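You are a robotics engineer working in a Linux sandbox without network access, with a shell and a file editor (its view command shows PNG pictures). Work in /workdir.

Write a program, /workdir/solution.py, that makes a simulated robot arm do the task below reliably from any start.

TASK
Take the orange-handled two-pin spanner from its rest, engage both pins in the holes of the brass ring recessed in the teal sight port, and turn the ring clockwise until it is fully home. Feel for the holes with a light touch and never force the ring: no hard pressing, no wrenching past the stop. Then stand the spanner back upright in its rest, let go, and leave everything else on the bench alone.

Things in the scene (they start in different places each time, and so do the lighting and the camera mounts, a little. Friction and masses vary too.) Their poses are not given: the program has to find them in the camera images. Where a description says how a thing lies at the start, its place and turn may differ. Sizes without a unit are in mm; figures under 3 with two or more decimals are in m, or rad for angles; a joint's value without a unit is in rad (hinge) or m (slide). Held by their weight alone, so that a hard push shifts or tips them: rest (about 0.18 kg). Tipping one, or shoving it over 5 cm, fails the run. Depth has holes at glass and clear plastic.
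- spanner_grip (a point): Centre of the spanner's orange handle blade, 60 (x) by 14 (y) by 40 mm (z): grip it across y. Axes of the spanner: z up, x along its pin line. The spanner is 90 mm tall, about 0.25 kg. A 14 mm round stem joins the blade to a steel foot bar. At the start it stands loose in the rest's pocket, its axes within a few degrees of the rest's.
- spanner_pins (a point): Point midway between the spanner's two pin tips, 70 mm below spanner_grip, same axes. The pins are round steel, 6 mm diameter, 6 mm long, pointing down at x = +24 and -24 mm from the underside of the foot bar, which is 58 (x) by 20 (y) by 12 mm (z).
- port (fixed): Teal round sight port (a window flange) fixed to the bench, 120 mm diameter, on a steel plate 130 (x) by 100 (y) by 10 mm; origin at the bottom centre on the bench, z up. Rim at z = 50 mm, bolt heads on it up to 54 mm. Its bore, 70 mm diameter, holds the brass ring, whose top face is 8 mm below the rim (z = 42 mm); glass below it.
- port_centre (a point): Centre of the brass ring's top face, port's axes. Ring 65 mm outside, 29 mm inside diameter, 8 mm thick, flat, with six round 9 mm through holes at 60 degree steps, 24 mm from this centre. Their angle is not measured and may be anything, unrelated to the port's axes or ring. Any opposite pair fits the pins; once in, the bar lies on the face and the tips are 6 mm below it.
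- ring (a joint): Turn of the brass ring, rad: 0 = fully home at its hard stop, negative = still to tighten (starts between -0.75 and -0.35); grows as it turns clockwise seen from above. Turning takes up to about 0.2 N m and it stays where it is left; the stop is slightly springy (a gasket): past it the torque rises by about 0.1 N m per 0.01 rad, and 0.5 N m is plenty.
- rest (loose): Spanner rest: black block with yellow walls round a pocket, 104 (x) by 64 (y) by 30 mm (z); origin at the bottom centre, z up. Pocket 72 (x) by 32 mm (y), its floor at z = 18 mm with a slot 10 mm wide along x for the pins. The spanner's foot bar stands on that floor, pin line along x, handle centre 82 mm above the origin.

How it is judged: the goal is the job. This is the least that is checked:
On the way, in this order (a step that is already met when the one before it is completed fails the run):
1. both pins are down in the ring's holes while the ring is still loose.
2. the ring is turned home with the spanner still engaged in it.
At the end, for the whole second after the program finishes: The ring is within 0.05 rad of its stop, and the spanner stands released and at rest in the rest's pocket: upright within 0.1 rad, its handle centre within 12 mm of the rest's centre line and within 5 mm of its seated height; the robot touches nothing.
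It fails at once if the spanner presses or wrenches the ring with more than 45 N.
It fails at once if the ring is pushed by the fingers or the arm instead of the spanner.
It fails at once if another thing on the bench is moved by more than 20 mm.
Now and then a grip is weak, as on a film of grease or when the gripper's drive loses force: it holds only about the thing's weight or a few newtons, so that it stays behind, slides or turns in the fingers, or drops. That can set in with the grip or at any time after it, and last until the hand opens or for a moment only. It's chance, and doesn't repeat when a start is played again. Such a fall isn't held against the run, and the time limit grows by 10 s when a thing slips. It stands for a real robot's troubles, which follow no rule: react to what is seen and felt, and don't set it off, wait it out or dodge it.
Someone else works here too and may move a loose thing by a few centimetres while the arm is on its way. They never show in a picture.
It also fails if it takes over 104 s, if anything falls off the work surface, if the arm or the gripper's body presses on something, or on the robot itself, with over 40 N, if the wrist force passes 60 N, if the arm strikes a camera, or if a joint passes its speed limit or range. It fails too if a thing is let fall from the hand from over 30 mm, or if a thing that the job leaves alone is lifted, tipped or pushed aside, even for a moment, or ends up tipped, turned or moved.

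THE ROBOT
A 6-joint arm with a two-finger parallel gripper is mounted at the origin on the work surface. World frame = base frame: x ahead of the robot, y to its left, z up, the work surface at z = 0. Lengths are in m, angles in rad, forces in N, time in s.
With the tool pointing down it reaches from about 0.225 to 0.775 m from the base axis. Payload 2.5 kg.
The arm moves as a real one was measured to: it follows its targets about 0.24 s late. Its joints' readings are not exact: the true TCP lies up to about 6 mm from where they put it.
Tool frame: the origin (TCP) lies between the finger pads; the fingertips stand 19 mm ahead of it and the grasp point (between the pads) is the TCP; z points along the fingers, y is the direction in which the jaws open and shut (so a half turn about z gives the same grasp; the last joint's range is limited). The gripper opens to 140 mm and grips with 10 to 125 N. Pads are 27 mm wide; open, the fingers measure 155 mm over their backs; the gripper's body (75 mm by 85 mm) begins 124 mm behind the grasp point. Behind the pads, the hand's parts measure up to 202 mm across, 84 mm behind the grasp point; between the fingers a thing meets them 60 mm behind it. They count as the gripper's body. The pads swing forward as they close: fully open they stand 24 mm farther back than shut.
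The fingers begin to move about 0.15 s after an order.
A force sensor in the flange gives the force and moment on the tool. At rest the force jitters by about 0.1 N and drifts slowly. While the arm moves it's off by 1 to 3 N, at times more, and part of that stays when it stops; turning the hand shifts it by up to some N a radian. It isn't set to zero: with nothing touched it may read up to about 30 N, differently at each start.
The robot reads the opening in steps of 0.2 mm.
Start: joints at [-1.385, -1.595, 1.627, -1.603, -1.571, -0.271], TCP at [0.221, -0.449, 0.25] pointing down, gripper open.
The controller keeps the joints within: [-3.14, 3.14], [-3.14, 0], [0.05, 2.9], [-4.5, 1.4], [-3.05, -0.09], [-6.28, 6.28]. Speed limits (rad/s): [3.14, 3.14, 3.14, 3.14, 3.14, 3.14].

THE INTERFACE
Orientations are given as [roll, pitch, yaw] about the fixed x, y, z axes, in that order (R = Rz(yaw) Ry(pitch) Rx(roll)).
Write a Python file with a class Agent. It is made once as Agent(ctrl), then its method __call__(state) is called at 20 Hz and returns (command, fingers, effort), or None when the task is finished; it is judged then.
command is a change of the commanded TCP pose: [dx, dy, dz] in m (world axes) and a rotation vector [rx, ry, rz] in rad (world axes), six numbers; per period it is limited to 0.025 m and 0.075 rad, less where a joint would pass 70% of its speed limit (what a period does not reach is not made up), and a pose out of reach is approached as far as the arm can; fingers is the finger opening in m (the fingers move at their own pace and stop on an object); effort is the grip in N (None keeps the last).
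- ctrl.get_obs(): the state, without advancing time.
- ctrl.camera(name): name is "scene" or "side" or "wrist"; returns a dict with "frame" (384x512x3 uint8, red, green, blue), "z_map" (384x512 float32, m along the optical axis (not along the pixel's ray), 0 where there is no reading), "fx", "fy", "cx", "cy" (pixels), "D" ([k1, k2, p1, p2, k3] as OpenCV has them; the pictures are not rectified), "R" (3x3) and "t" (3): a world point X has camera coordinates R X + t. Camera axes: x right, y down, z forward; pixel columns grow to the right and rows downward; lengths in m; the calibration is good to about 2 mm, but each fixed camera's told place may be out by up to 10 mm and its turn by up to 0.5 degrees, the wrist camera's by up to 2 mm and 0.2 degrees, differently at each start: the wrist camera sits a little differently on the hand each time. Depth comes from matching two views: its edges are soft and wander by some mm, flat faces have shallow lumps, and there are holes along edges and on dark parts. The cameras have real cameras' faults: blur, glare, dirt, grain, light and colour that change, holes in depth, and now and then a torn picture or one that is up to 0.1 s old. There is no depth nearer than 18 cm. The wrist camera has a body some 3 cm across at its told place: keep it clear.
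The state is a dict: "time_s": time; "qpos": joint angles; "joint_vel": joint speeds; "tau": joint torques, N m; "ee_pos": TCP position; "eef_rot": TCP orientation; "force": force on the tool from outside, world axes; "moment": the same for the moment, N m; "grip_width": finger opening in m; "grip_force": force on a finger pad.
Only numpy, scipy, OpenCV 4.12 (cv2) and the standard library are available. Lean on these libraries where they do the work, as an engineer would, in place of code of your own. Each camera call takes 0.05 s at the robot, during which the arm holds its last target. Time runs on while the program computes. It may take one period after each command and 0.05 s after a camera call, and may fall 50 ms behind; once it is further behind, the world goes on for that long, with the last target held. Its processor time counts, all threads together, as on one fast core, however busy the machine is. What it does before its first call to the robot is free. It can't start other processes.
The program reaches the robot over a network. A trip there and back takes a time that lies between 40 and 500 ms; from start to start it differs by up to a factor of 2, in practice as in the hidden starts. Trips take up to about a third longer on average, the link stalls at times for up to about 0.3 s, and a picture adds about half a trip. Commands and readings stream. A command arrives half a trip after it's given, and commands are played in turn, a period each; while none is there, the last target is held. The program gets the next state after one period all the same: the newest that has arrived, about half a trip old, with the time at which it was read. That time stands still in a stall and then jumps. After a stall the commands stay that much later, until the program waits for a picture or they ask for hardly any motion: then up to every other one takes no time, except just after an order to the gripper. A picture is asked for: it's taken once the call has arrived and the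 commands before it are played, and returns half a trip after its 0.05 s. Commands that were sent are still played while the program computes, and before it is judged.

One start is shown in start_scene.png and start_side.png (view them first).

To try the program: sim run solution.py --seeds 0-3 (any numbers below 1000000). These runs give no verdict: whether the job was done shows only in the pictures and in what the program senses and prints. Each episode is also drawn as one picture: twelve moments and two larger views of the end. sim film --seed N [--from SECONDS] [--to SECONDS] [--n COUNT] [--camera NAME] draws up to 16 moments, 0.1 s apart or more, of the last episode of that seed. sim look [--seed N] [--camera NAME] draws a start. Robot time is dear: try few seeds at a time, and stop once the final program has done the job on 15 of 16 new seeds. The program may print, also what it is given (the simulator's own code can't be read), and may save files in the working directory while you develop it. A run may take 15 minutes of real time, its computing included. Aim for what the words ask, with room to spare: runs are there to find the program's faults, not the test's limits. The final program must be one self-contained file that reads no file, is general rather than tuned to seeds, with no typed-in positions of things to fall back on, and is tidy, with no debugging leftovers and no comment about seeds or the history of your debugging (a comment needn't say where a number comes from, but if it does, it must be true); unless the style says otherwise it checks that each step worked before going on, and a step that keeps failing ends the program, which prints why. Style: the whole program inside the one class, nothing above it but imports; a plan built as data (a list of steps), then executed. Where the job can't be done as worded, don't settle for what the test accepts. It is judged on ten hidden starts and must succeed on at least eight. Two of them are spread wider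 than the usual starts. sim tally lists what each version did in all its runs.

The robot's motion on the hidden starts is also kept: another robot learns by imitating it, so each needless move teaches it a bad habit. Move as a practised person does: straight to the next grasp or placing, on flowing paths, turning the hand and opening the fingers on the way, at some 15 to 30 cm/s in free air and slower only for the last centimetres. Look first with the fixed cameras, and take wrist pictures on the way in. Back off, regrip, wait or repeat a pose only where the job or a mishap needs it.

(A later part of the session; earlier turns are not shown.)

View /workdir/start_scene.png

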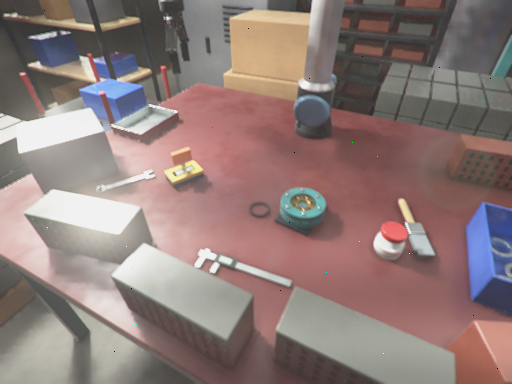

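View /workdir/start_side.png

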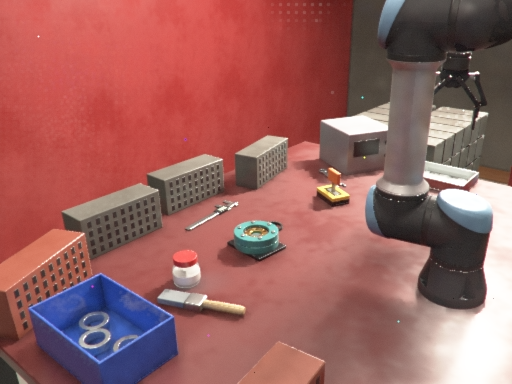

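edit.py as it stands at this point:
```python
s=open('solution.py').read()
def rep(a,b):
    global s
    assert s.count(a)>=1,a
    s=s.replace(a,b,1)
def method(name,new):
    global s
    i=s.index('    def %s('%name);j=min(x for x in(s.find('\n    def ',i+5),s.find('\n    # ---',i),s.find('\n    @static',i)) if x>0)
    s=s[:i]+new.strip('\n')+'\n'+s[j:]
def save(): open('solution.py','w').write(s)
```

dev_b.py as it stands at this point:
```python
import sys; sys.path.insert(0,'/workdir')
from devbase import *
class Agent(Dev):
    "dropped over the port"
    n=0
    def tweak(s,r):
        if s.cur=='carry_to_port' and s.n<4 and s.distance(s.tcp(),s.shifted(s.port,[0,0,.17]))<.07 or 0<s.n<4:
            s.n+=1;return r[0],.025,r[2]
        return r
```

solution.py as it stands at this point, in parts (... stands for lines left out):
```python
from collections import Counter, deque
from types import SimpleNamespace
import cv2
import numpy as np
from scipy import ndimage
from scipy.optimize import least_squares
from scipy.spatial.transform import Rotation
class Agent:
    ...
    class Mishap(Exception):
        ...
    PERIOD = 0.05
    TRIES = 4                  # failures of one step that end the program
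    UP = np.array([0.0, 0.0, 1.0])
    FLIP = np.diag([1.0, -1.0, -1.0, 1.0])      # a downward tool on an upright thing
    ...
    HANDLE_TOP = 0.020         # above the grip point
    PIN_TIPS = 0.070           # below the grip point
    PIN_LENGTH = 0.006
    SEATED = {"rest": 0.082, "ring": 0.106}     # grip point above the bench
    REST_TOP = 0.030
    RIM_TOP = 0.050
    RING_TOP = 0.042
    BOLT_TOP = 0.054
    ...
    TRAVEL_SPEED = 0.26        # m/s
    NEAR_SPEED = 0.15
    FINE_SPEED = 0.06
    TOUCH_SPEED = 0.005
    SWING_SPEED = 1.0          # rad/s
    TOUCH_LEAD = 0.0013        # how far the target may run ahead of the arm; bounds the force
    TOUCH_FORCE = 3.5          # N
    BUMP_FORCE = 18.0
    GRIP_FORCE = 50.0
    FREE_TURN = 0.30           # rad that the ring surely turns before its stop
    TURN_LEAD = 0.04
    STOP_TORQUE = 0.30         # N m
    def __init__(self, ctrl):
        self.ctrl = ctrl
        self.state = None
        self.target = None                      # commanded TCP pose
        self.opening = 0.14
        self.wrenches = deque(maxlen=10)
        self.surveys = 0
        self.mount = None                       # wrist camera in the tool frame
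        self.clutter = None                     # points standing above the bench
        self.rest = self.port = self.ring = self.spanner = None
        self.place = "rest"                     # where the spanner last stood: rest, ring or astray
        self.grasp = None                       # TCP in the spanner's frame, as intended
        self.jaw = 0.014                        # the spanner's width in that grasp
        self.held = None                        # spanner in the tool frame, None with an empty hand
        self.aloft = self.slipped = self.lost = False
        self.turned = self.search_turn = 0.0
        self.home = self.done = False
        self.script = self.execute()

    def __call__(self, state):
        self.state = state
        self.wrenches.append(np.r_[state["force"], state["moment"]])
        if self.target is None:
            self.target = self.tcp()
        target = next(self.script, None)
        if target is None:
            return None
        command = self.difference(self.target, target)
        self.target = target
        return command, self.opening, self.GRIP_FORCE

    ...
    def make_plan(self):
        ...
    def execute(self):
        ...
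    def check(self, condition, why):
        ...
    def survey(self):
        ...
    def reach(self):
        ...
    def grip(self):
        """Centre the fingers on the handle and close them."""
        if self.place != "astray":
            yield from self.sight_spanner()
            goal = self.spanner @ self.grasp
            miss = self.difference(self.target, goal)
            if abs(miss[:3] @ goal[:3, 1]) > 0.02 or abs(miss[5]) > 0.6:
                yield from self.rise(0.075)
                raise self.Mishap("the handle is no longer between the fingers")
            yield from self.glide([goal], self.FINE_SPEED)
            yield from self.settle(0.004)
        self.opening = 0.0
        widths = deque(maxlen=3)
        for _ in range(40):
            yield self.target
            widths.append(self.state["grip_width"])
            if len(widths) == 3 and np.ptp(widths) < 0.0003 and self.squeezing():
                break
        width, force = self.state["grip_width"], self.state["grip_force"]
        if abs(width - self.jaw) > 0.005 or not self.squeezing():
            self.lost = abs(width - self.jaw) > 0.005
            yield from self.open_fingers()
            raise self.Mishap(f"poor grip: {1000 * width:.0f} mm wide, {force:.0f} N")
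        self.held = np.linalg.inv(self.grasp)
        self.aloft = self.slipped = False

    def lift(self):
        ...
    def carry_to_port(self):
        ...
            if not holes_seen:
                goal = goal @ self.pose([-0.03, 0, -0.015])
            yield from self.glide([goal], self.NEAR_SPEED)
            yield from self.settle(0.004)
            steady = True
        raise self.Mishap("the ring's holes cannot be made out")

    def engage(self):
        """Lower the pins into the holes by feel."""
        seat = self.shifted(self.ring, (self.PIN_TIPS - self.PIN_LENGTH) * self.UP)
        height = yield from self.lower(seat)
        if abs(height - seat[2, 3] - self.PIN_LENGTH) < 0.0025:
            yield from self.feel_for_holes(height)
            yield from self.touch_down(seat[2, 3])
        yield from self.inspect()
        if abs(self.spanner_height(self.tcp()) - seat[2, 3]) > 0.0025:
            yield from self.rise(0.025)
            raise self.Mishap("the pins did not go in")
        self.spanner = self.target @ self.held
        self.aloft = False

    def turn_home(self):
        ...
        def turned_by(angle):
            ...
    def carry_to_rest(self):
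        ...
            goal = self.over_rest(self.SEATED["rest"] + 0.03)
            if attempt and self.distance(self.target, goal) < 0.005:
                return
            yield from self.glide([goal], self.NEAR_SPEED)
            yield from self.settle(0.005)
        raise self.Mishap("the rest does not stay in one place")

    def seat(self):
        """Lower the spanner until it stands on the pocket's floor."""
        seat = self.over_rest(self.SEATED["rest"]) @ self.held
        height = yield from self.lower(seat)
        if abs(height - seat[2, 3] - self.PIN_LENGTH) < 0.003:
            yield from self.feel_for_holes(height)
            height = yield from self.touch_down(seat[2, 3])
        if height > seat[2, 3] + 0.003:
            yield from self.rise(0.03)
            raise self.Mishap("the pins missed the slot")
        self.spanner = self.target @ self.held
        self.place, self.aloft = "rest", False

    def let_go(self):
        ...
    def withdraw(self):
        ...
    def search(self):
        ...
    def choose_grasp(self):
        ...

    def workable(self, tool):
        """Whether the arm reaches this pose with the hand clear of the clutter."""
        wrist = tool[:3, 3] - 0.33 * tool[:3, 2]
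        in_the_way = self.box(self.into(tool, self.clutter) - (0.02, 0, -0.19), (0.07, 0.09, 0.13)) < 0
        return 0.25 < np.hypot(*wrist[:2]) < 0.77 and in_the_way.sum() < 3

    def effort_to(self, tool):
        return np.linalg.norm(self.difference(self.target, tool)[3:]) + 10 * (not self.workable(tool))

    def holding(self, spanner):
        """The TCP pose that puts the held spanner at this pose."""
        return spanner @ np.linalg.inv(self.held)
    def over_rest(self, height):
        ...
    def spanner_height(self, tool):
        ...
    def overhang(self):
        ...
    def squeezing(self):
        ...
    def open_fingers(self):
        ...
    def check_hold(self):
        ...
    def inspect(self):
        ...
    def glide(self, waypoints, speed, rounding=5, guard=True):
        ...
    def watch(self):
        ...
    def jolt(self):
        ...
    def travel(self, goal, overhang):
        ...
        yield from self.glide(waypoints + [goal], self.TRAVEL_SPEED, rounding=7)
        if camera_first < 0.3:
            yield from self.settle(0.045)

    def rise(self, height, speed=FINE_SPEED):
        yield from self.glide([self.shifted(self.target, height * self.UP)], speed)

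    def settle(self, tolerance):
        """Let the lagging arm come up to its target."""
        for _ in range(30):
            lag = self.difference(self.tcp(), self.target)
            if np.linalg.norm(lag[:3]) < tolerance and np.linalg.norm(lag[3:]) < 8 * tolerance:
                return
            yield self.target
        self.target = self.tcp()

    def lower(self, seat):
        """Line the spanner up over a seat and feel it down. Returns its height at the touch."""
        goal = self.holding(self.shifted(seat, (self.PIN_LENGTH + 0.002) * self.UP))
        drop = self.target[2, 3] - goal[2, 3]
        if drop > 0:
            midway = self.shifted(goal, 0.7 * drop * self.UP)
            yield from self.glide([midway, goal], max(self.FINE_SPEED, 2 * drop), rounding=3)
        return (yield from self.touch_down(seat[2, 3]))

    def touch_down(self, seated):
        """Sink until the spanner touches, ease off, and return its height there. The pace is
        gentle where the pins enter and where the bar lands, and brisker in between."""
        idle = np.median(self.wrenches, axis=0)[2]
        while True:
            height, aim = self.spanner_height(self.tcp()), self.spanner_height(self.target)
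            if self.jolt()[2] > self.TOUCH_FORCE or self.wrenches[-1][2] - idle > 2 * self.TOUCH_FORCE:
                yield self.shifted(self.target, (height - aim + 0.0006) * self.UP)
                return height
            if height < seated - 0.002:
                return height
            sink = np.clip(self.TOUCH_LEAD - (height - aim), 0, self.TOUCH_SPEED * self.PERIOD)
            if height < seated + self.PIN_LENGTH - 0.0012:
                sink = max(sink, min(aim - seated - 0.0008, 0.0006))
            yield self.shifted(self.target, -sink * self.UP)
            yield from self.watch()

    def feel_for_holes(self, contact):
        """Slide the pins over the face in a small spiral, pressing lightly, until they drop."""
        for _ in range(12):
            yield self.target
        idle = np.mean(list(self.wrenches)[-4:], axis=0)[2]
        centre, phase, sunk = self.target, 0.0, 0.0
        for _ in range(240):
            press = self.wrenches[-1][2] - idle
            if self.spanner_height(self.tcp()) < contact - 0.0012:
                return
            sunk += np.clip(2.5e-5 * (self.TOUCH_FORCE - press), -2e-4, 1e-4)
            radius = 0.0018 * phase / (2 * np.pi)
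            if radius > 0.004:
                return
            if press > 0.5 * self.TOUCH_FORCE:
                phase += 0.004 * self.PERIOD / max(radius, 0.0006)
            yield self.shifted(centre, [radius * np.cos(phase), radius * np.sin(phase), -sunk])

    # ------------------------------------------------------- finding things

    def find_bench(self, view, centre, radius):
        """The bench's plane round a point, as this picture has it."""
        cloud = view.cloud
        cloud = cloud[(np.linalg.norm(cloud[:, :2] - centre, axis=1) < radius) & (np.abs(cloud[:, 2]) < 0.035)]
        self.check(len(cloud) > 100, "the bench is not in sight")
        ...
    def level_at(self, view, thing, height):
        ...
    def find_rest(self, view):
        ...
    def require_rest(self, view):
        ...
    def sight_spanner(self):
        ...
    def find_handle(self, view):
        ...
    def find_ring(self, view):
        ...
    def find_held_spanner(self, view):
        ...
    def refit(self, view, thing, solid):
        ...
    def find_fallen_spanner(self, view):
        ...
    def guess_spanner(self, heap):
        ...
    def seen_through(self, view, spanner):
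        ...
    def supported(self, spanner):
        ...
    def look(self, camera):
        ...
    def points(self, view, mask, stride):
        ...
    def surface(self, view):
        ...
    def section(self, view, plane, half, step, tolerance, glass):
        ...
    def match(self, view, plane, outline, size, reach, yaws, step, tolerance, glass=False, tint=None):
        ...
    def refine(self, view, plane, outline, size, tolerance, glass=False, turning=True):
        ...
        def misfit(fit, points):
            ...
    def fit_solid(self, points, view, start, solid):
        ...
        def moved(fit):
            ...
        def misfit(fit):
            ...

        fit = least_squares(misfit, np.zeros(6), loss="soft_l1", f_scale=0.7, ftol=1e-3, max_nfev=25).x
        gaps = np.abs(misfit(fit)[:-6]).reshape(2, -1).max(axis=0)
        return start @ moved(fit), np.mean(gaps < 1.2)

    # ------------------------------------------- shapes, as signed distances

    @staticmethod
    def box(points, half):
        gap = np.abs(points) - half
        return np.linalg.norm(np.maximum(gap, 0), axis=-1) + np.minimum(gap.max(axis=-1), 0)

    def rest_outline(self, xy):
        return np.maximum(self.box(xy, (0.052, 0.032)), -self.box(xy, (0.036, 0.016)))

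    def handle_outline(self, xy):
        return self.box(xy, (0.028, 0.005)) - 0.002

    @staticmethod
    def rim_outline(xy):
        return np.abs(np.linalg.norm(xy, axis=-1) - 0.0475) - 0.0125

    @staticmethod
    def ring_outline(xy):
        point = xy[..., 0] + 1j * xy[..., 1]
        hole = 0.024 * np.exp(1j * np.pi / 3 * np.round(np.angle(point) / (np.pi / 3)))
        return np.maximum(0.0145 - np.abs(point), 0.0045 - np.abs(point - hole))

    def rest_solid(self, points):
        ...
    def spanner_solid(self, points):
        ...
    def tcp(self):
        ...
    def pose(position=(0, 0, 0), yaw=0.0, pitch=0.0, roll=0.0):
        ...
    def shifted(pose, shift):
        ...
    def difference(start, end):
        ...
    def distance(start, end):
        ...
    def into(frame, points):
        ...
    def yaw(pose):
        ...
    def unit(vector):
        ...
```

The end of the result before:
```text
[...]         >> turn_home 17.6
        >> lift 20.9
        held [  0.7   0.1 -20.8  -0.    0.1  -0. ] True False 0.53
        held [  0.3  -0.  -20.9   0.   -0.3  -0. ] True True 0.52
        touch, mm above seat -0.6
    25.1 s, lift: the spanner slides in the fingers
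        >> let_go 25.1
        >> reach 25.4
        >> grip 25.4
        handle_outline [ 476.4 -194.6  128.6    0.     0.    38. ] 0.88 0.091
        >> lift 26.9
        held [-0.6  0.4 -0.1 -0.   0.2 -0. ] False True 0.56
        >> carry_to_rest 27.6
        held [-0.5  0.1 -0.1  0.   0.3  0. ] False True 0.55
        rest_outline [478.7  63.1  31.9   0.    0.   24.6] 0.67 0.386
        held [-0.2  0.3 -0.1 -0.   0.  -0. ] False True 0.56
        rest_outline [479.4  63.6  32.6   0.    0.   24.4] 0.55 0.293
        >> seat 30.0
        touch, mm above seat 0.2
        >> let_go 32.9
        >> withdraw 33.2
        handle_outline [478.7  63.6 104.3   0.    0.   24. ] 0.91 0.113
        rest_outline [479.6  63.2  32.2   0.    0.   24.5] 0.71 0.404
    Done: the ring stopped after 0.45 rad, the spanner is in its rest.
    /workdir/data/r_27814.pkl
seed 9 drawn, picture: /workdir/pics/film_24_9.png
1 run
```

```bash
cd /workdir; sim film --seed 5 --from 37 --to 50.1 --n 12 --camera wrist; sim film --seed 5 --from 48.6 --to 50.14 --n 8 --camera side; ls -t pics | head -2
```

```text
picture: /workdir/pics/part_1_5.png
picture: /workdir/pics/part_2_5.png
part_2_5.png
part_1_5.png
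```

View /workdir/pics/part_1_5.png

View /workdir/pics/part_2_5.png

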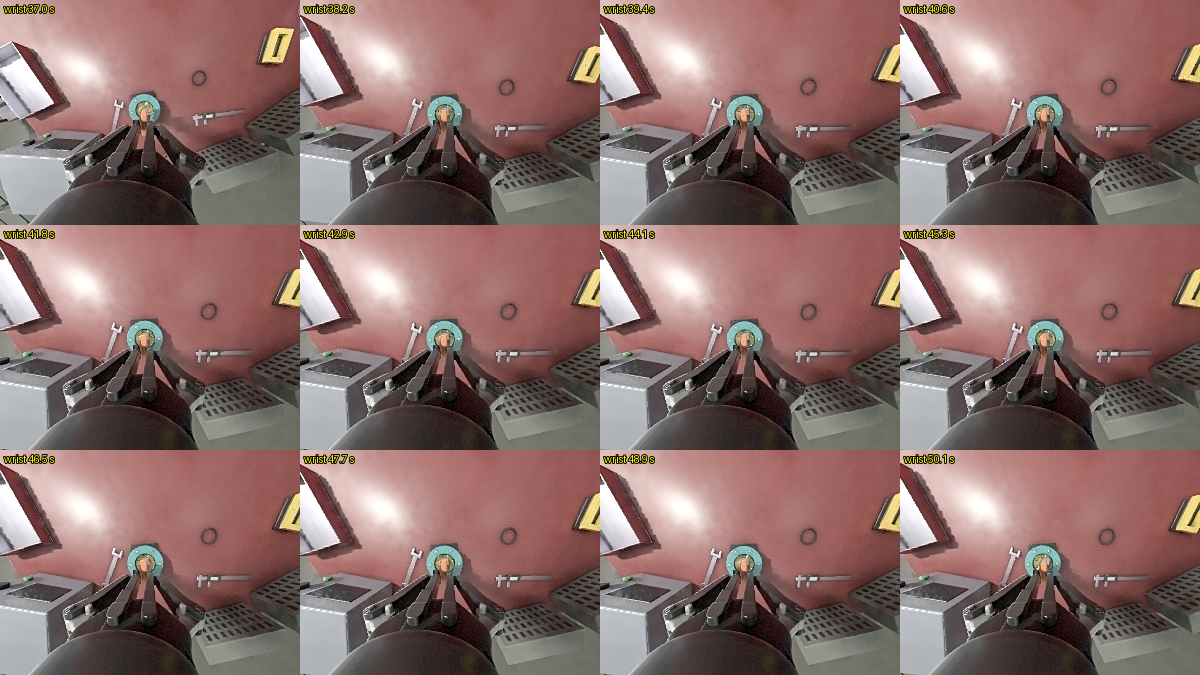

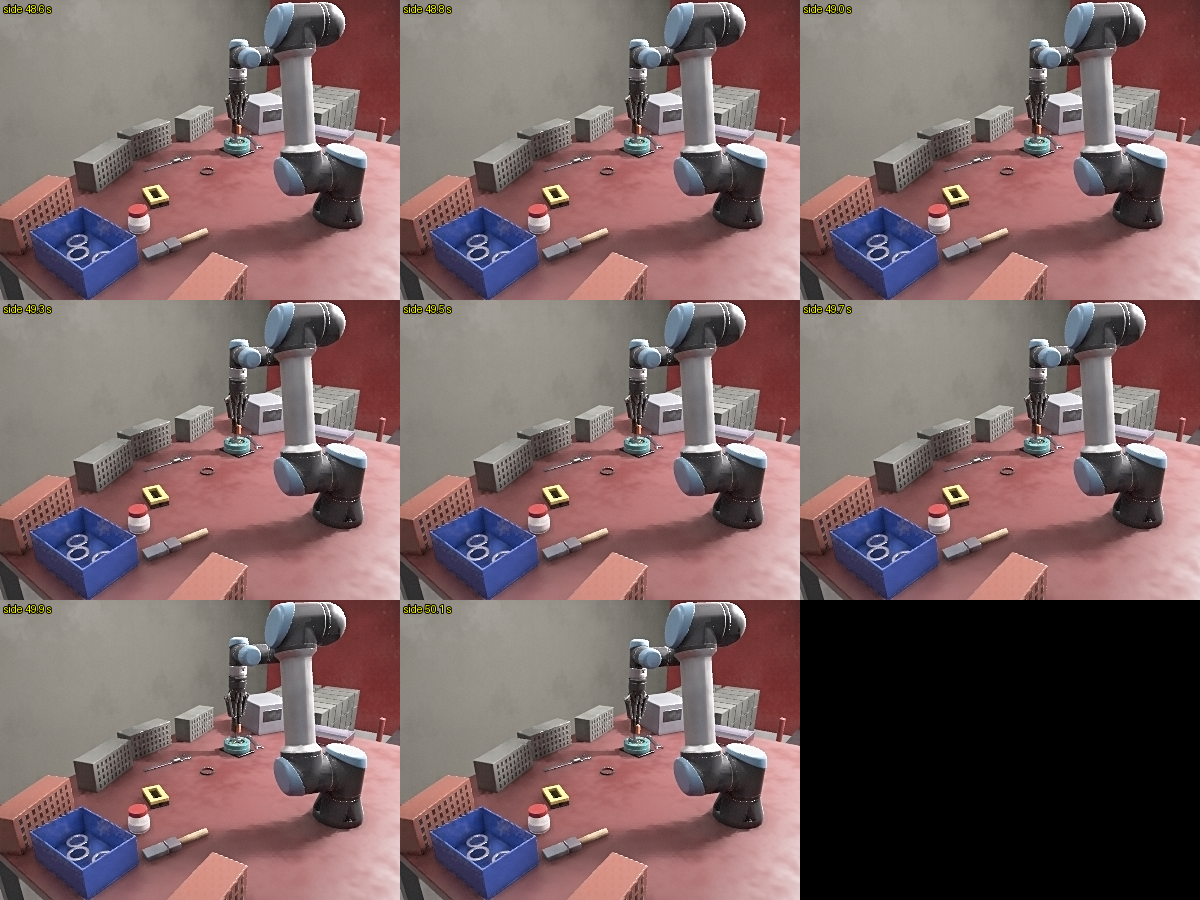

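```bash
cd /workdir; python3 - <<'E'
from edit import *
import edit
rep('''        self.opening = 0.14
''','''        self.strained = False                   # the controller may have cut a command short
        self.opening = 0.14
''')
rep('''        target = next(self.script, None)
''','''        if np.abs(state["joint_vel"]).max() > 1.5 or np.hypot(*self.wrist(self.target)[:2]) > 0.73:
            self.strained = True
        target = next(self.script, None)
''')
rep('''        wrist = tool[:3, 3] - 0.33 * tool[:3, 2]
''','')
rep("np.hypot(*wrist[:2]) < 0.77","np.hypot(*self.wrist(tool)[:2]) < 0.77")
rep('''    def effort_to(''','''    @staticmethod
    def wrist(tool):
        return tool[:3, 3] - 0.33 * tool[:3, 2]

    def effort_to(''')
method('settle','''
    def settle(self, tolerance):
        """Let the lagging arm come up to its target. If it does not, or if commands may have
        been cut short, wait until it is still and take its pose as the target."""
        for tick in range(40):
            lag = self.difference(self.tcp(), self.target)
            close = np.linalg.norm(lag[:3]) < tolerance and np.linalg.norm(lag[3:]) < 8 * tolerance
            if close and (tolerance > 0.01 or not self.strained):
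                return
            if tick > 18 and np.abs(self.state["joint_vel"]).max() < 0.005:
                break
            yield self.target
        self.target, self.strained = self.tcp(), False
''')
rep("(height - aim + 0.0006) * self.UP)","(max(0.0, height - aim) + 0.0006) * self.UP)")
method('feel_for_holes','''
    def feel_for_holes(self, contact):
        """Slide the pins in a small spiral, pressing lightly, until they drop or catch."""
        for _ in range(12):
            yield self.target
        idle = np.mean(list(self.wrenches)[-4:], axis=0)
        centre, phase, sunk = self.target, 0.0, 0.0
        for _ in range(240):
            force = (self.wrenches[-1] - idle)[:3]
            radius = 0.0018 * phase / (2 * np.pi)
            if self.spanner_height(self.tcp()) < contact - 0.0012 or radius > 0.004:
                return
            if np.linalg.norm(force) > 3 * self.TOUCH_FORCE:
                yield self.shifted(self.target, self.difference(self.target, self.tcp())[:3])
                return
            sunk += np.clip(2.5e-5 * (self.TOUCH_FORCE - force[2]), -2e-4, 1e-4)
            if force[2] > 0.5 * self.TOUCH_FORCE:
                phase += 0.004 * self.PERIOD / max(radius, 0.0006)
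            yield self.shifted(centre, [radius * np.cos(phase), radius * np.sin(phase), -sunk])
''')
save()
d=open('devbase.py').read()
d=d.replace("    def tweak(s,r)","""    def settle(s,t):
        a=s.target;yield from super().settle(t)
        if np.abs(a-s.target).max()>1e-9: s.note('RESYNC mm/mrad',1000*s.difference(a,s.target))
    def tweak(s,r)""")
open('devbase.py','w').write(d)
E
sim run dev_b.py --seeds 5 | grep -v 'outline'
```

```text
seed 5: ran (56.33 s, 0.81 s of it while the program computed)
  peaks (forces smoothed over 0.04 s; joint_speed as a share of its limit): {'wrist_N': 7.95, 'joint_speed': 0.67}
  printed:
        >> survey 0.0
        >> reach 0.4
        >> grip 5.1
        >> lift 6.1
        held [ 0.5 -1.   0.1  0.   0.  -0. ] False True 0.58
        >> carry_to_port 6.9
        held [ 0.3 -1.   0.1 -0.   0.1 -0. ] False True 0.56
        held [ 0.3 -1.   0.1 -0.   0.1 -0. ] False False 0.06
        held [ 0.3 -1.   0.1 -0.   0.1 -0. ] False False 0.06
    10.7 s, carry_to_port: the spanner left the fingers
        >> search 10.7
        fallen [ 619.8 -257.    60.3   91.5   -1.6   73. ]
        >> reach 12.1
        RESYNC mm/mrad [-0.   0.   0.  -0.   0.  -0.2]
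        RESYNC mm/mrad [ 0.  -0.  -0.   0.  -0.   0.2]
        >> grip 19.4
        >> lift 20.0
        held [-1.6 -0.8 -0.1 -0.1  0.5 -0.6] False True 0.06
        >> carry_to_rest 21.0
        held [-1.8 -0.7 -1.6  0.6  0.1 -0.2] False True 0.06
        RESYNC mm/mrad [ 0.3 -1.4  0.2 -1.3  2.7 -1.5]
        held [-0.9 -0.7 -0.2  0.6  1.5 -0.3] False True 0.59
        >> seat 25.5
        touch, mm above seat -0.2
        >> let_go 29.0
        >> reach 30.0
        RESYNC mm/mrad [  2.2   4.4  -2.5   9.9 -21.   20.7]
        >> grip 34.4
        >> lift 35.5
        held [ 0.   1.1  0.1  0.   0.8 -0. ] False True 0.58
        >> carry_to_port 36.4
        held [0.  0.9 0.1 0.  1.  0. ] False True 0.54
        held [ 0.2  0.5  0.1 -0.   0.9  0. ] False True 0.55
        >> engage 40.0
        touch, mm above seat 0.3
        held [ 0.   0.7  0.2  0.   1.3 -0. ] False True 0.55
        >> turn_home 42.9
        >> lift 46.6
        held [ 0.1  0.9  0.1 -0.   0.8 -0. ] False True 0.57
        >> carry_to_rest 47.3
        held [-0.2  0.9  0.1  0.   0.7 -0. ] False True 0.55
        held [ 0.4  0.9  0.1 -0.   0.6 -0. ] False True 0.56
        >> seat 50.9
        touch, mm above seat 0.5
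        >> let_go 53.7
        >> withdraw 54.1
    Done: the ring stopped after 0.48 rad, the spanner is in its rest.
    /workdir/data/r_30014.pkl
seed 5 drawn, picture: /workdir/pics/film_25_5.png
1 run
```

```bash
cd /workdir; python3 - <<'E'
from edit import *
import edit
rep("[:2]) > 0.73:","[:2]) > 0.76:")
method('engage','''
    def engage(self):
        """Lower the pins into the holes, and see that it is they and not the grip that gave."""
        seat = self.shifted(self.ring, (self.PIN_TIPS - self.PIN_LENGTH) * self.UP)
        yield from self.insert(seat)
        yield from self.inspect()
        yield from self.confirm_seated(seat, "the pins did not go into the holes")
''')
method('seat','''
    def seat(self):
        """Lower the spanner until it stands on the pocket's floor."""
        seat = self.over_rest(self.SEATED["rest"]) @ self.held
        if abs((yield from self.insert(seat)) - seat[2, 3]) > 0.0015:
            yield from self.inspect()
        yield from self.confirm_seated(seat, "the pins missed the slot")
        self.place = "rest"
''')
rep('''    def touch_down(self''','''    def insert(self, seat):
        """Lower the spanner, and feel for the way in if the pins land beside it."""
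        height = yield from self.lower(seat)
        if abs(height - seat[2, 3] - self.PIN_LENGTH) < 0.003:
            yield from self.feel_for_holes(height)
            height = yield from self.touch_down(seat[2, 3])
        return height

    def confirm_seated(self, seat, why):
        if self.spanner_height(self.tcp()) > seat[2, 3] + 0.0028:
            yield from self.rise(0.025)
            raise self.Mishap(why)
        self.spanner, self.aloft = self.target @ self.held, False

    def touch_down(self''')
rep('''        widths = deque(maxlen=3)
        for _ in range(40):
            yield self.target
            widths.append(self.state["grip_width"])
            if len(widths) == 3 and np.ptp(widths) < 0.0003 and self.squeezing():
                break
''','''        widths = {}
        for _ in range(40):
            yield self.target
            widths[self.state["time_s"]] = self.state["grip_width"]
            latest = list(widths.values())[-3:]
            if len(latest) == 3 and np.ptp(latest) < 0.0003 and latest[-1] < self.jaw + 0.02:
                break
''')
save()
E
cat solution.py; awk 'length>110' solution.py
```

```text
from collections import Counter, deque
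from types import SimpleNamespace

import cv2
import numpy as np
from scipy import ndimage
from scipy.optimize import least_squares
from scipy.spatial.transform import Rotation


class Agent:
    """Tightens the sight port's ring with the pin spanner and puts the spanner back.

    The job is a list of steps. A step is a generator of TCP targets, one per control
    period, and raises Mishap if its check fails; a new plan is then built from what is
    known. Poses are 4x4 matrices, and the spanner's pose is that of its grip point.
    """

    class Mishap(Exception):
        """A step did not do what it should."""

    PERIOD = 0.05
    TRIES = 4                  # failures of one step that end the program
    UP = np.array([0.0, 0.0, 1.0])
    FLIP = np.diag([1.0, -1.0, -1.0, 1.0])      # a downward tool on an upright thing

    # Dimensions, m.
    HANDLE_TOP = 0.020         # above the grip point
    PIN_TIPS = 0.070           # below the grip point
    PIN_LENGTH = 0.006
    SEATED = {"rest": 0.082, "ring": 0.106}     # grip point above the bench
    REST_TOP = 0.030
    RIM_TOP = 0.050
    RING_TOP = 0.042
    BOLT_TOP = 0.054

    # Motion and touch.
    TRAVEL_SPEED = 0.26        # m/s
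    NEAR_SPEED = 0.15
    FINE_SPEED = 0.06
    TOUCH_SPEED = 0.005
    SWING_SPEED = 1.0          # rad/s
    TOUCH_LEAD = 0.0013        # how far the target may run ahead of the arm; bounds the force
    TOUCH_FORCE = 3.5          # N
    BUMP_FORCE = 18.0
    GRIP_FORCE = 50.0
    FREE_TURN = 0.30           # rad that the ring surely turns before its stop
    TURN_LEAD = 0.04
    STOP_TORQUE = 0.30         # N m

    def __init__(self, ctrl):
        self.ctrl = ctrl
        self.state = None
        self.target = None                      # commanded TCP pose
        self.strained = False                   # the controller may have cut a command short
        self.opening = 0.14
        self.wrenches = deque(maxlen=10)
        self.surveys = 0
        self.mount = None                       # wrist camera in the tool frame
        self.clutter = None                     # points standing above the bench
        self.rest = self.port = self.ring = self.spanner = None
        self.place = "rest"                     # where the spanner last stood: rest, ring or astray
        self.grasp = None                       # TCP in the spanner's frame, as intended
        self.jaw = 0.014                        # the spanner's width in that grasp
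        self.held = None                        # spanner in the tool frame, None with an empty hand
        self.aloft = self.slipped = self.lost = False
        self.turned = self.search_turn = 0.0
        self.home = self.done = False
        self.script = self.execute()

    def __call__(self, state):
        self.state = state
        self.wrenches.append(np.r_[state["force"], state["moment"]])
        if self.target is None:
            self.target = self.tcp()
        if np.abs(state["joint_vel"]).max() > 1.5 or np.hypot(*self.wrist(self.target)[:2]) > 0.76:
            self.strained = True
        target = next(self.script, None)
        if target is None:
            return None
        command = self.difference(self.target, target)
        self.target = target
        return command, self.opening, self.GRIP_FORCE

    # ------------------------------------------------------------------ plan

    def make_plan(self):
        """The steps that lead on from the present situation."""
        if self.rest is None or self.port is None:
            return [self.survey]
        if self.lost:
            return [self.search]
        into_ring = [self.carry_to_port, self.engage]
        into_rest = [self.carry_to_rest, self.seat]
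        if self.held is not None and self.slipped:
            set_down = into_ring if self.place == "ring" else into_rest
            return (set_down if self.aloft else []) + [self.let_go]
        plan = [self.reach, self.grip] if self.held is None else []
        if self.place == "astray":
            return plan + [self.lift] + into_rest + [self.let_go]
        if not self.home:
            if self.place != "ring" or self.aloft:
                plan += [self.lift] + into_ring
            plan += [self.turn_home]
        return plan + [self.lift] + into_rest + [self.let_go, self.withdraw]

    def execute(self):
        failures = Counter()
        while not self.done:
            for step in self.make_plan():
                try:
                    yield from step()
                except self.Mishap as why:
                    name = step.__name__
                    failures[name] += 1
                    print(f"{self.state['time_s']:.1f} s, {name}: {why}")
                    if failures[name] >= self.TRIES:
                        print(f"Giving up: {name} failed {self.TRIES} times.")
                        return
                    break
        print(f"Done: the ring stopped after {self.turned:.2f} rad, the spanner is in its rest.")

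    def check(self, condition, why):
        if not condition:
            raise self.Mishap(why)

    # ----------------------------------------------------------------- steps

    def survey(self):
        """Find the rest, the port and the clutter roughly, with a fixed camera."""
        if self.mount is None:
            self.mount = np.linalg.inv(self.tcp()) @ self.look("wrist").eye
        view = self.look(("scene", "side")[self.surveys % 2])
        least_score = 0.34 if self.surveys < 2 else 0.27
        self.surveys += 1
        bench = self.find_bench(view, np.array([0.4, 0.0]), 0.45)
        red, green, blue = cv2.split(cv2.blur(view.frame, (3, 3)).astype(np.float32))
        rest, rest_score = self.match(
            view, bench @ self.pose([0, 0, self.REST_TOP]), self.rest_outline, 0.072, 0.56,
            np.arange(0, np.pi, 0.2), 0.004, 0.007, tint=np.minimum(red, green) - blue)
        port, port_score = self.match(
            view, bench @ self.pose([0, 0, self.RIM_TOP]), self.rim_outline, 0.072, 0.56,
            [0], 0.004, 0.007, tint=np.minimum(green, blue) - red)
        if self.rest is None:
            self.check(rest_score > least_score, "the rest is not in sight")
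            self.rest = self.pose([*rest[:2, 3], 0], self.yaw(rest))
            self.spanner = self.shifted(self.rest, self.SEATED["rest"] * self.UP)
        if self.port is None:
            self.check(port_score > least_score, "the port is not in sight")
            self.port = self.pose([*port[:2, 3], 0])
        if self.clutter is None:
            heights = self.into(bench, view.cloud)[:, 2]
            apart = np.linalg.norm(view.cloud[:, :2] - rest[:2, 3], axis=1) > 0.06
            keep = apart & (heights > 0.03) & (heights < 0.17)
            self.clutter = np.c_[view.cloud[keep, :2], heights[keep]]
        yield self.target

    def reach(self):
        """Bring the open fingers round the handle, looking at it on the way in."""
        self.choose_grasp()
        self.opening = self.jaw + 0.045
        goal = self.spanner @ self.grasp
        if self.distance(self.target, goal) > 0.05:
            yield from self.travel(goal @ self.pose([0, 0, -0.075]), 0.019)
            for _ in range(3):
                yield from self.sight_spanner()
                seen_from, goal = goal, self.spanner @ self.grasp
                if self.distance(seen_from, goal) < 0.025:
                    break
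                yield from self.glide([goal @ self.pose([0, 0, -0.065])], self.NEAR_SPEED)
            speed = self.FINE_SPEED if self.place == "astray" else self.NEAR_SPEED
            yield from self.glide([goal @ self.pose([0, 0, -0.045]), goal], speed)
        yield from self.settle(0.006)

    def grip(self):
        """Centre the fingers on the handle and close them."""
        if self.place != "astray":
            yield from self.sight_spanner()
            goal = self.spanner @ self.grasp
            miss = self.difference(self.target, goal)
            if abs(miss[:3] @ goal[:3, 1]) > 0.02 or abs(miss[5]) > 0.6:
                yield from self.rise(0.075)
                raise self.Mishap("the handle is no longer between the fingers")
            yield from self.glide([goal], self.FINE_SPEED)
            yield from self.settle(0.004)
        self.opening = 0.0
        widths = {}
        for _ in range(40):
            yield self.target
            widths[self.state["time_s"]] = self.state["grip_width"]
            latest = list(widths.values())[-3:]
            if len(latest) == 3 and np.ptp(latest) < 0.0003 and latest[-1] < self.jaw + 0.02:
                break
        width, force = self.state["grip_width"], self.state["grip_force"]
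        if abs(width - self.jaw) > 0.005 or not self.squeezing():
            self.lost = abs(width - self.jaw) > 0.005
            yield from self.open_fingers()
            raise self.Mishap(f"poor grip: {1000 * width:.0f} mm wide, {force:.0f} N")
        self.held = np.linalg.inv(self.grasp)
        self.aloft = self.slipped = False

    def lift(self):
        """Draw the spanner straight up. If it slides, put it straight back for a new grip."""
        from_seat = self.place != "astray" and not self.aloft
        self.aloft = True
        yield from self.rise(max(0.0, 0.165 - self.spanner_height(self.target)), self.NEAR_SPEED)
        yield from self.inspect()
        if self.slipped and from_seat:
            height = yield from self.lower(self.spanner)
            self.aloft = height > self.spanner[2, 3] + 0.003
        self.check(not self.slipped, "the spanner slides in the fingers")

    def carry_to_port(self):
        """Bring the pins just above a pair of the ring's holes."""
        upright = self.pose([*self.port[:2, 3], 0.16], self.yaw(self.target @ self.held))
        yield from self.travel(self.holding(upright), self.overhang())
        self.place = "ring"
        steady = False
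        for _ in range(4):
            holes_seen = self.find_ring((yield from self.inspect()))
            goal = self.holding(self.shifted(self.ring, (self.PIN_TIPS + 0.018) * self.UP))
            if holes_seen and steady and self.distance(self.target, goal) < 0.005:
                return
            if not holes_seen:
                goal = goal @ self.pose([-0.03, 0, -0.015])
            yield from self.glide([goal], self.NEAR_SPEED)
            yield from self.settle(0.004)
            steady = True
        raise self.Mishap("the ring's holes cannot be made out")

    def engage(self):
        """Lower the pins into the holes, and see that it is they and not the grip that gave."""
        seat = self.shifted(self.ring, (self.PIN_TIPS - self.PIN_LENGTH) * self.UP)
        yield from self.insert(seat)
        yield from self.inspect()
        yield from self.confirm_seated(seat, "the pins did not go into the holes")

    def turn_home(self):
        """Turn clockwise until the torque tells of the stop, then take the load off."""
        self.check(not self.slipped, "the spanner has moved in the fingers")
        start, width = self.target, self.state["grip_width"]
        pivot = self.pose((start @ self.held @ self.pose([0, 0, -self.PIN_TIPS]))[:3, 3])
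        idle = np.median(self.wrenches, axis=0)[5]
        free = self.FREE_TURN - self.turned

        def turned_by(angle):
            return pivot @ self.pose(yaw=-angle) @ np.linalg.inv(pivot) @ start

        angle = speed = 0.0
        drag = [self.STOP_TORQUE - 0.05]
        while True:
            actual = -self.difference(start, self.tcp())[5]
            torque = self.wrenches[-1][5] - idle
            self.slipped = not self.squeezing() or abs(self.state["grip_width"] - width) > 0.002
            stopped = torque > max(self.STOP_TORQUE, np.median(drag) + 0.08)
            if self.slipped or stopped or actual > 1.1:
                break
            if actual > 0.15:
                drag.append(torque)
            speed = min(speed + 0.1, 0.45) if angle < free else 0.12
            limit = max(free, actual + self.TURN_LEAD, angle)
            angle = min(angle + speed * self.PERIOD, limit)
            yield turned_by(angle)
        yield turned_by(max(actual - 0.02, angle - 0.07))
        yield from self.glide([turned_by(actual - 0.07)], self.FINE_SPEED, guard=False)
        yield from self.settle(0.003)
        self.turned += actual
        self.spanner = self.target @ self.held
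        self.check(not self.slipped, "the grip gave way")
        if not stopped or self.turned < 0.2:
            self.aloft, turned, self.turned = True, self.turned, self.FREE_TURN
            raise self.Mishap(f"no proper stop after {turned:.2f} rad")
        self.home = True

    def carry_to_rest(self):
        """Bring the foot bar just above the pocket, wherever the rest now is."""
        yield from self.travel(self.over_rest(0.155), self.overhang())
        if self.place != "astray":
            self.place = "rest"
        for attempt in range(4):
            self.require_rest((yield from self.inspect()))
            goal = self.over_rest(self.SEATED["rest"] + 0.03)
            if attempt and self.distance(self.target, goal) < 0.005:
                return
            yield from self.glide([goal], self.NEAR_SPEED)
            yield from self.settle(0.005)
        raise self.Mishap("the rest does not stay in one place")

    def seat(self):
        """Lower the spanner until it stands on the pocket's floor."""
        seat = self.over_rest(self.SEATED["rest"]) @ self.held
        if abs((yield from self.insert(seat)) - seat[2, 3]) > 0.0015:
            yield from self.inspect()
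        yield from self.confirm_seated(seat, "the pins missed the slot")
        self.place = "rest"

    def let_go(self):
        self.held = None
        yield from self.open_fingers()
        if self.target[2, 2] > -0.95:
            yield from self.glide([self.target @ self.pose([0, 0, -0.08])], self.NEAR_SPEED)

    def withdraw(self):
        """Leave upwards and see that the spanner stands in the pocket."""
        yield from self.rise(0.075, self.NEAR_SPEED)
        self.require_rest((yield from self.sight_spanner()))
        offset = self.into(self.rest, self.spanner[:3, 3]) - self.SEATED["rest"] * self.UP
        self.check(np.all(np.abs(offset) < (0.009, 0.005, 0.004)), "the spanner is not seated")
        self.done = True

    def search(self):
        """Find a spanner that has left the hand, however it lies."""
        self.held, self.aloft, self.opening = None, False, 0.10
        over = self.pose([*self.spanner[:2, 3], 0.2], self.yaw(self.target) + self.search_turn)
        over = over @ self.pose([-0.04, 0, 0]) @ self.FLIP
        clear = self.shifted(self.target, max(0.0, 0.17 - self.target[2, 3]) * self.UP)
        yield from self.glide([clear, over], self.NEAR_SPEED)
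        yield from self.settle(0.003)
        view = self.look("wrist")
        self.find_rest(view)
        spanner = self.find_fallen_spanner(view)
        self.search_turn = np.pi / 2 * (spanner is None)
< truncated lines 323-645 >
...has just slipped."""
        tool = view.eye @ np.linalg.inv(self.mount)
        before = tool @ self.held
        if self.grasp[2, 2] > -0.99:
            self.held = np.linalg.inv(tool) @ self.refit(view, before, self.spanner_solid)[0]
            return True
        # Between flat pads the handle can only slide, and pitch about the closing direction.
        square = tool @ np.linalg.inv(self.grasp)
        x, y, z = self.into(square, self.surface(view)).T
        strip = (np.abs(y) < 0.004) & (np.abs(x) < 0.045) & (z > -0.024) & (z < 0.04)
        if strip.sum() < 25:
            return False
        x, z = x[strip], z[strip]
        slope, level = least_squares(lambda line: 1000 * (line[0] * x + line[1] - z), [0, np.median(z)],
                                     loss="cauchy", f_scale=0.5).x
        top, score = self.match(view, square @ self.pose([0, 0, level], pitch=-np.arctan(slope)),
                                self.handle_outline, 0.04, 0.02, [0], 0.001, 0.004)
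        top, edge = self.refine(view, top, self.handle_outline, 0.04, 0.004, turning=False)
        if score < 0.25:
            return False
        spanner = top @ self.pose([0, 0, -self.HANDLE_TOP])
        self.held = np.linalg.inv(tool) @ spanner
        slip = self.difference(square, spanner)
        if np.linalg.norm(slip[:3]) > 0.005 or np.linalg.norm(slip[3:]) > 0.07 or not self.squeezing():
            self.slipped = True
        return not self.slipped or self.distance(before, spanner) < 0.002

    def refit(self, view, thing, solid):
        """Improve a rough pose from the points close to it. Returns it and the share that fit."""
        points = self.surface(view)
        points = points[self.into(self.find_bench(view, thing[:2, 3], 0.3), points)[:, 2] > 0.008]
        share = 0.0
        for margin in (0.008, 0.003):
            near = points[solid(self.into(thing, points)) < margin]
            if len(near) > 50:
                thing, share = self.fit_solid(near[::max(1, len(near) // 300)], view, thing, solid)
        return thing, share

    def find_fallen_spanner(self, view):
        """Fit the spanner's solid to each heap of points that is not bench, port or rest."""
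        points = self.surface(view)
        height = self.into(self.find_bench(view, self.spanner[:2, 3], 0.25), points)[:, 2]
        from_port = np.linalg.norm(points[:, :2] - self.port[:2, 3], axis=1)
        on_port = ((from_port < 0.064) & (height < self.BOLT_TOP + 0.002)) | ((from_port < 0.085) & (height < 0.013))
        on_rest = (self.box(self.into(self.rest, points)[:, :2], (0.052, 0.032)) < 0.004) & (height < 0.033)
        near = np.linalg.norm(points[:, :2] - self.spanner[:2, 3], axis=1) < 0.25
        points = points[near & (height > 0.01) & (height < 0.15) & ~on_port & ~on_rest]
        if len(points) < 50:
            return None
        cells = tuple(((points[:, :2] - points[:, :2].min(axis=0)) / 0.008).astype(int).T)
        grid = np.zeros(np.max(cells, axis=1) + 1, bool)
        grid[cells] = True
        labels = ndimage.label(ndimage.binary_dilation(grid, iterations=2))[0][cells]
        best, best_score = None, 0.65
        for label in np.unique(labels):
            heap = points[labels == label]
            if len(heap) < 50 or not 0.045 < np.linalg.norm(np.ptp(heap, axis=0)) < 0.15:
                continue
            heap = heap[::max(1, len(heap) // 150)]
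            for start in self.guess_spanner(heap):
                spanner, share = self.fit_solid(heap, view, start, self.spanner_solid)
                score = share - self.seen_through(view, spanner)
                if score > best_score and self.supported(spanner):
                    best, best_score = spanner, score
        return best

    def guess_spanner(self, heap):
        """Of many attitudes, each hung under the heap's top, the few that suit it best."""
        angles = np.radians(np.mgrid[0:360:15, 0:106:15, 0:180:30].reshape(3, -1).T)
        turns = Rotation.from_euler("ZYZ", angles).as_matrix()
        corners = [(x, y, z) for x in (-0.029, 0.029) for y in (-0.007, 0.007) for z in (0.02, -0.064)]
        corners = np.array(corners) @ turns.transpose(0, 2, 1)
        places = (heap.max(axis=0) + heap.min(axis=0) - corners.max(axis=1) - corners.min(axis=1)) / 2
        places[:, 2] = heap[:, 2].max() - corners[..., 2].max(axis=1)
        gaps = np.abs(self.spanner_solid((heap[::2] - places[:, None]) @ turns)).mean(axis=1)
        starts = np.tile(np.eye(4), (len(turns), 1, 1))
        starts[:, :3, :3], starts[:, :3, 3] = turns, places
        return starts[np.argsort(gaps)[:10]]

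    def seen_through(self, view, spanner):
        """The share of the spanner, so posed, that stands where the picture shows empty space."""
        core = [(x, 0, z) for x in np.linspace(-0.024, 0.024, 5) for z in (0.015, 0, -0.015, -0.058)]
        core = self.into(np.linalg.inv(spanner) @ view.eye, np.array(core))
        pixels = cv2.projectPoints(core, np.zeros(3), np.zeros(3), view.K, view.D)[0][:, 0]
        return np.mean(ndimage.map_coordinates(view.depth, pixels.T[::-1], order=0) > core[:, 2] + 0.002)

    def supported(self, spanner):
        """Whether the spanner, so posed, would touch the bench, the port or the rest."""
        middle = (spanner @ self.pose([0, 0, -0.025]))[:3, 3]
        lowest = middle[2] - np.abs(spanner[2, :3]) @ (0.030, 0.010, 0.045)
        ground = max([0.015] + [top for thing, top in ((self.port, self.BOLT_TOP), (self.rest, self.REST_TOP))
                                if np.linalg.norm(middle[:2] - thing[:2, 3]) < 0.08])
        return lowest < ground + 0.01

    # --------------------------------------------------------- picture tools

    def look(self, camera):
        shot = self.ctrl.camera(camera)
        self.state = self.ctrl.get_obs()
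        eye = self.pose(-shot["R"].T @ shot["t"])
        eye[:3, :3] = shot["R"].T
        view = SimpleNamespace(
            frame=shot["frame"], depth=cv2.medianBlur(shot["z_map"], 3), eye=eye, D=shot["D"],
            K=np.array([[shot["fx"], 0, shot["cx"]], [0, shot["fy"], shot["cy"]], [0, 0, 1]]))
        view.cloud = self.points(view, view.depth > 0, 4)
        return view

    def points(self, view, mask, stride):
        rows, cols = stride * np.array(np.nonzero(mask[::stride, ::stride]))
        self.check(len(rows) > 0, "the picture has no depth")
        rays = cv2.undistortPointsIter(np.c_[cols, rows].astype(float)[:, None], view.K, view.D,
                                       None, None, (cv2.TERM_CRITERIA_COUNT, 10, 0))[:, 0]
        local = np.c_[rays, np.ones(len(rays))] * view.depth[rows, cols][:, None]
        return local @ view.eye[:3, :3].T + view.eye[:3, 3]

    def surface(self, view):
        """World points of the picture, without the smeared ones along edges."""
        jump = cv2.morphologyEx(view.depth, cv2.MORPH_GRADIENT, np.ones((3, 3)))
        return self.points(view, (view.depth > 0) & (jump < 0.006), 2)

    def section(self, view, plane, half, step, tolerance, glass):
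        """Resample the picture on a square of a plane. Returns the cells' places, those where
        something lies in the plane, those where the view goes through it, the heights seen
        and the pixel maps. Cells that are hidden count as neither."""
        count = round(half / step)
        ticks = step * np.arange(-count, count + 1)
        xy = np.stack(np.meshgrid(ticks, ticks), axis=-1)
        local = np.linalg.inv(view.eye) @ plane
        to_ray = local[:3, [0, 1, 3]] @ [[step, 0, ticks[0]], [0, step, ticks[0]], [0, 0, 1]]
        maps = cv2.initUndistortRectifyMap(view.K, view.D, np.linalg.inv(to_ray), np.eye(3),
                                           xy.shape[:2], cv2.CV_32FC1)
        read = cv2.remap(np.float32(view.depth > 0), *maps, cv2.INTER_LINEAR)
        depth = cv2.remap(view.depth, *maps, cv2.INTER_LINEAR) / np.maximum(read, 1e-3)
        plane_depth = np.maximum(xy @ local[2, :2] + local[2, 3], 1e-3)
        height = np.where(read > 0.5, np.linalg.inv(local)[2, 3] * (1 - depth / plane_depth), np.nan)
        speck = np.ones((int(0.003 / step) | 1,) * 2, np.uint8)
        solid = cv2.morphologyEx(np.uint8(np.abs(height) < tolerance), cv2.MORPH_OPEN, speck) > 0
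        through = np.isnan(height) if glass else height < -tolerance
        return xy, solid, through, height, maps

    def match(self, view, plane, outline, size, reach, yaws, step, tolerance, glass=False, tint=None):
        """Best place of a flat outline in a plane, and its score: 1 if all of it shows and fits."""
        xy, solid, through, _, maps = self.section(view, plane, reach + size, step, tolerance, glass)
        weight = 1.0 if tint is None else np.clip(cv2.remap(tint, *maps, cv2.INTER_LINEAR) / 25, 0.5, 1)
        evidence = np.float32(weight * solid - through)
        middle, count = len(xy) // 2, round(size / step)
        patch = xy[middle - count:middle + count + 1, middle - count:middle + count + 1]
        found = []
        for yaw in yaws:
            gap = outline(patch @ self.pose(yaw=yaw)[:2, :2])
            inside, round_it = gap < 0, (gap >= 0) & (gap < 0.008)
            template = np.float32(inside / inside.sum() - round_it / round_it.sum()) / 2
            _, score, _, (col, row) = cv2.minMaxLoc(cv2.matchTemplate(evidence, template, cv2.TM_CCORR))
            found.append((plane @ self.pose([*xy[row + count, col + count], 0], yaw), score))
        return max(found, key=lambda entry: entry[1])

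    def refine(self, view, plane, outline, size, tolerance, glass=False, turning=True):
        """Fit a matched outline to the edges seen. Returns its pose and the length of edge used."""
        step = 0.0005
        xy, solid, through, height, _ = self.section(view, plane, size, step, tolerance, glass)
        edge = xy[solid & ndimage.binary_dilation(through)]
        if not glass:
            # Walls that face the camera pass for the top as far down as the tolerance.
            eye = self.into(plane, view.eye[:3, 3])
            edge += (edge - eye[:2]) * tolerance / 2 / eye[2]

        def misfit(fit, points):
            """fit: x and y, arc at 50 mm, and how much larger the outline looks; all in mm."""
            cos, sin = np.cos(fit[2] / 50), np.sin(fit[2] / 50)
            gaps = 1000 * outline((points - fit[:2] / 1000) @ [[cos, -sin], [sin, cos]])
            return gaps - (-0.2 if glass else fit[3])

        fit = np.zeros(4)
        free = np.array([1, 1, turning, 1])
        for gate in (4, 2):
            points = edge[np.abs(misfit(fit, edge)) < gate]
            if len(points) < 20:
                return plane, 0.0
            fit = free * least_squares(lambda trial: np.r_[misfit(free * trial, points), 0.1 * trial], fit,
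                                       loss="soft_l1", f_scale=0.5, ftol=1e-4).x
        gap = outline(xy)
        if not glass and solid[(gap > 0.004) & (gap < 0.008)].mean() > 0.3:
            return plane, 0.0                   # part of something larger
        level = np.median(height[solid & (gap < 0.002)])
        return plane @ self.pose([*fit[:2] / 1000, level], fit[2] / 50), step * len(points)

    def fit_solid(self, points, view, start, solid):
        """Fit a solid's near side to surface points. Returns its pose and the share that fit."""
        local = self.into(start, points)
        towards = self.into(start, view.eye[:3, 3]) - local
        both = np.stack([local, local + 0.004 * towards / np.linalg.norm(towards, axis=1)[:, None]])

        def moved(fit):
            return self.pose(fit[:3] / 1000, *fit[3:] / 50)

        def misfit(fit):
            on_surface, in_front = 1000 * solid(self.into(moved(fit), both))
            return np.r_[on_surface, np.minimum(in_front, 0), 0.02 * fit]

        fit = least_squares(misfit, np.zeros(6), loss="soft_l1", f_scale=0.7, ftol=1e-3, max_nfev=25).x
        gaps = np.abs(misfit(fit)[:-6]).reshape(2, -1).max(axis=0)
        return start @ moved(fit), np.mean(gaps < 1.2)

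    # ------------------------------------------- shapes, as signed distances

    @staticmethod
    def box(points, half):
        gap = np.abs(points) - half
        return np.linalg.norm(np.maximum(gap, 0), axis=-1) + np.minimum(gap.max(axis=-1), 0)

    def rest_outline(self, xy):
        return np.maximum(self.box(xy, (0.052, 0.032)), -self.box(xy, (0.036, 0.016)))

    def handle_outline(self, xy):
        return self.box(xy, (0.028, 0.005)) - 0.002

    @staticmethod
    def rim_outline(xy):
        return np.abs(np.linalg.norm(xy, axis=-1) - 0.0475) - 0.0125

    @staticmethod
    def ring_outline(xy):
        point = xy[..., 0] + 1j * xy[..., 1]
        hole = 0.024 * np.exp(1j * np.pi / 3 * np.round(np.angle(point) / (np.pi / 3)))
        return np.maximum(0.0145 - np.abs(point), 0.0045 - np.abs(point - hole))

    def rest_solid(self, points):
        block = self.box(points - 0.015 * self.UP, (0.052, 0.032, 0.015))
        pocket = self.box(points - 0.038 * self.UP, (0.036, 0.016, 0.020))
        return np.maximum(block, -pocket)

    def spanner_solid(self, points):
        handle = self.box(points, (0.030, 0.007, 0.020))
        stem = np.maximum(np.linalg.norm(points[..., :2], axis=-1) - 0.007, np.abs(points[..., 2] + 0.036) - 0.02)
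        bar = self.box(points + 0.058 * self.UP, (0.029, 0.010, 0.006))
        return np.minimum(handle, np.minimum(stem, bar))

    # -------------------------------------------------------------- geometry

    def tcp(self):
        return self.pose(self.state["ee_pos"], *self.state["eef_rot"][::-1])

    @staticmethod
    def pose(position=(0, 0, 0), yaw=0.0, pitch=0.0, roll=0.0):
        pose = np.eye(4)
        pose[:3, :3] = Rotation.from_euler("xyz", [roll, pitch, yaw]).as_matrix()
        pose[:3, 3] = position
        return pose

    @staticmethod
    def shifted(pose, shift):
        pose = pose.copy()
        pose[:3, 3] += shift
        return pose

    @staticmethod
    def difference(start, end):
        """Shift and rotation vector from one pose to another, in world axes."""
        turn = Rotation.from_matrix(end[:3, :3] @ start[:3, :3].T)
        return np.r_[end[:3, 3] - start[:3, 3], turn.as_rotvec()]

    @staticmethod
    def distance(start, end):
        return np.linalg.norm(end[:3, 3] - start[:3, 3])

    @staticmethod
    def into(frame, points):
        return (points - frame[:3, 3]) @ frame[:3, :3]

    @staticmethod
    def yaw(pose):
        return np.arctan2(pose[1, 0], pose[0, 0])

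    @staticmethod
    def unit(vector):
        return vector / np.linalg.norm(vector)
        cloud = cloud[(np.linalg.norm(cloud[:, :2] - centre, axis=1) < radius) & (np.abs(cloud[:, 2]) < 0.035)]
        on_port = ((from_port < 0.064) & (height < self.BOLT_TOP + 0.002)) | ((from_port < 0.085) & (height < 0.013))
        stem = np.maximum(np.linalg.norm(points[..., :2], axis=-1) - 0.007, np.abs(points[..., 2] + 0.036) - 0.02)
```

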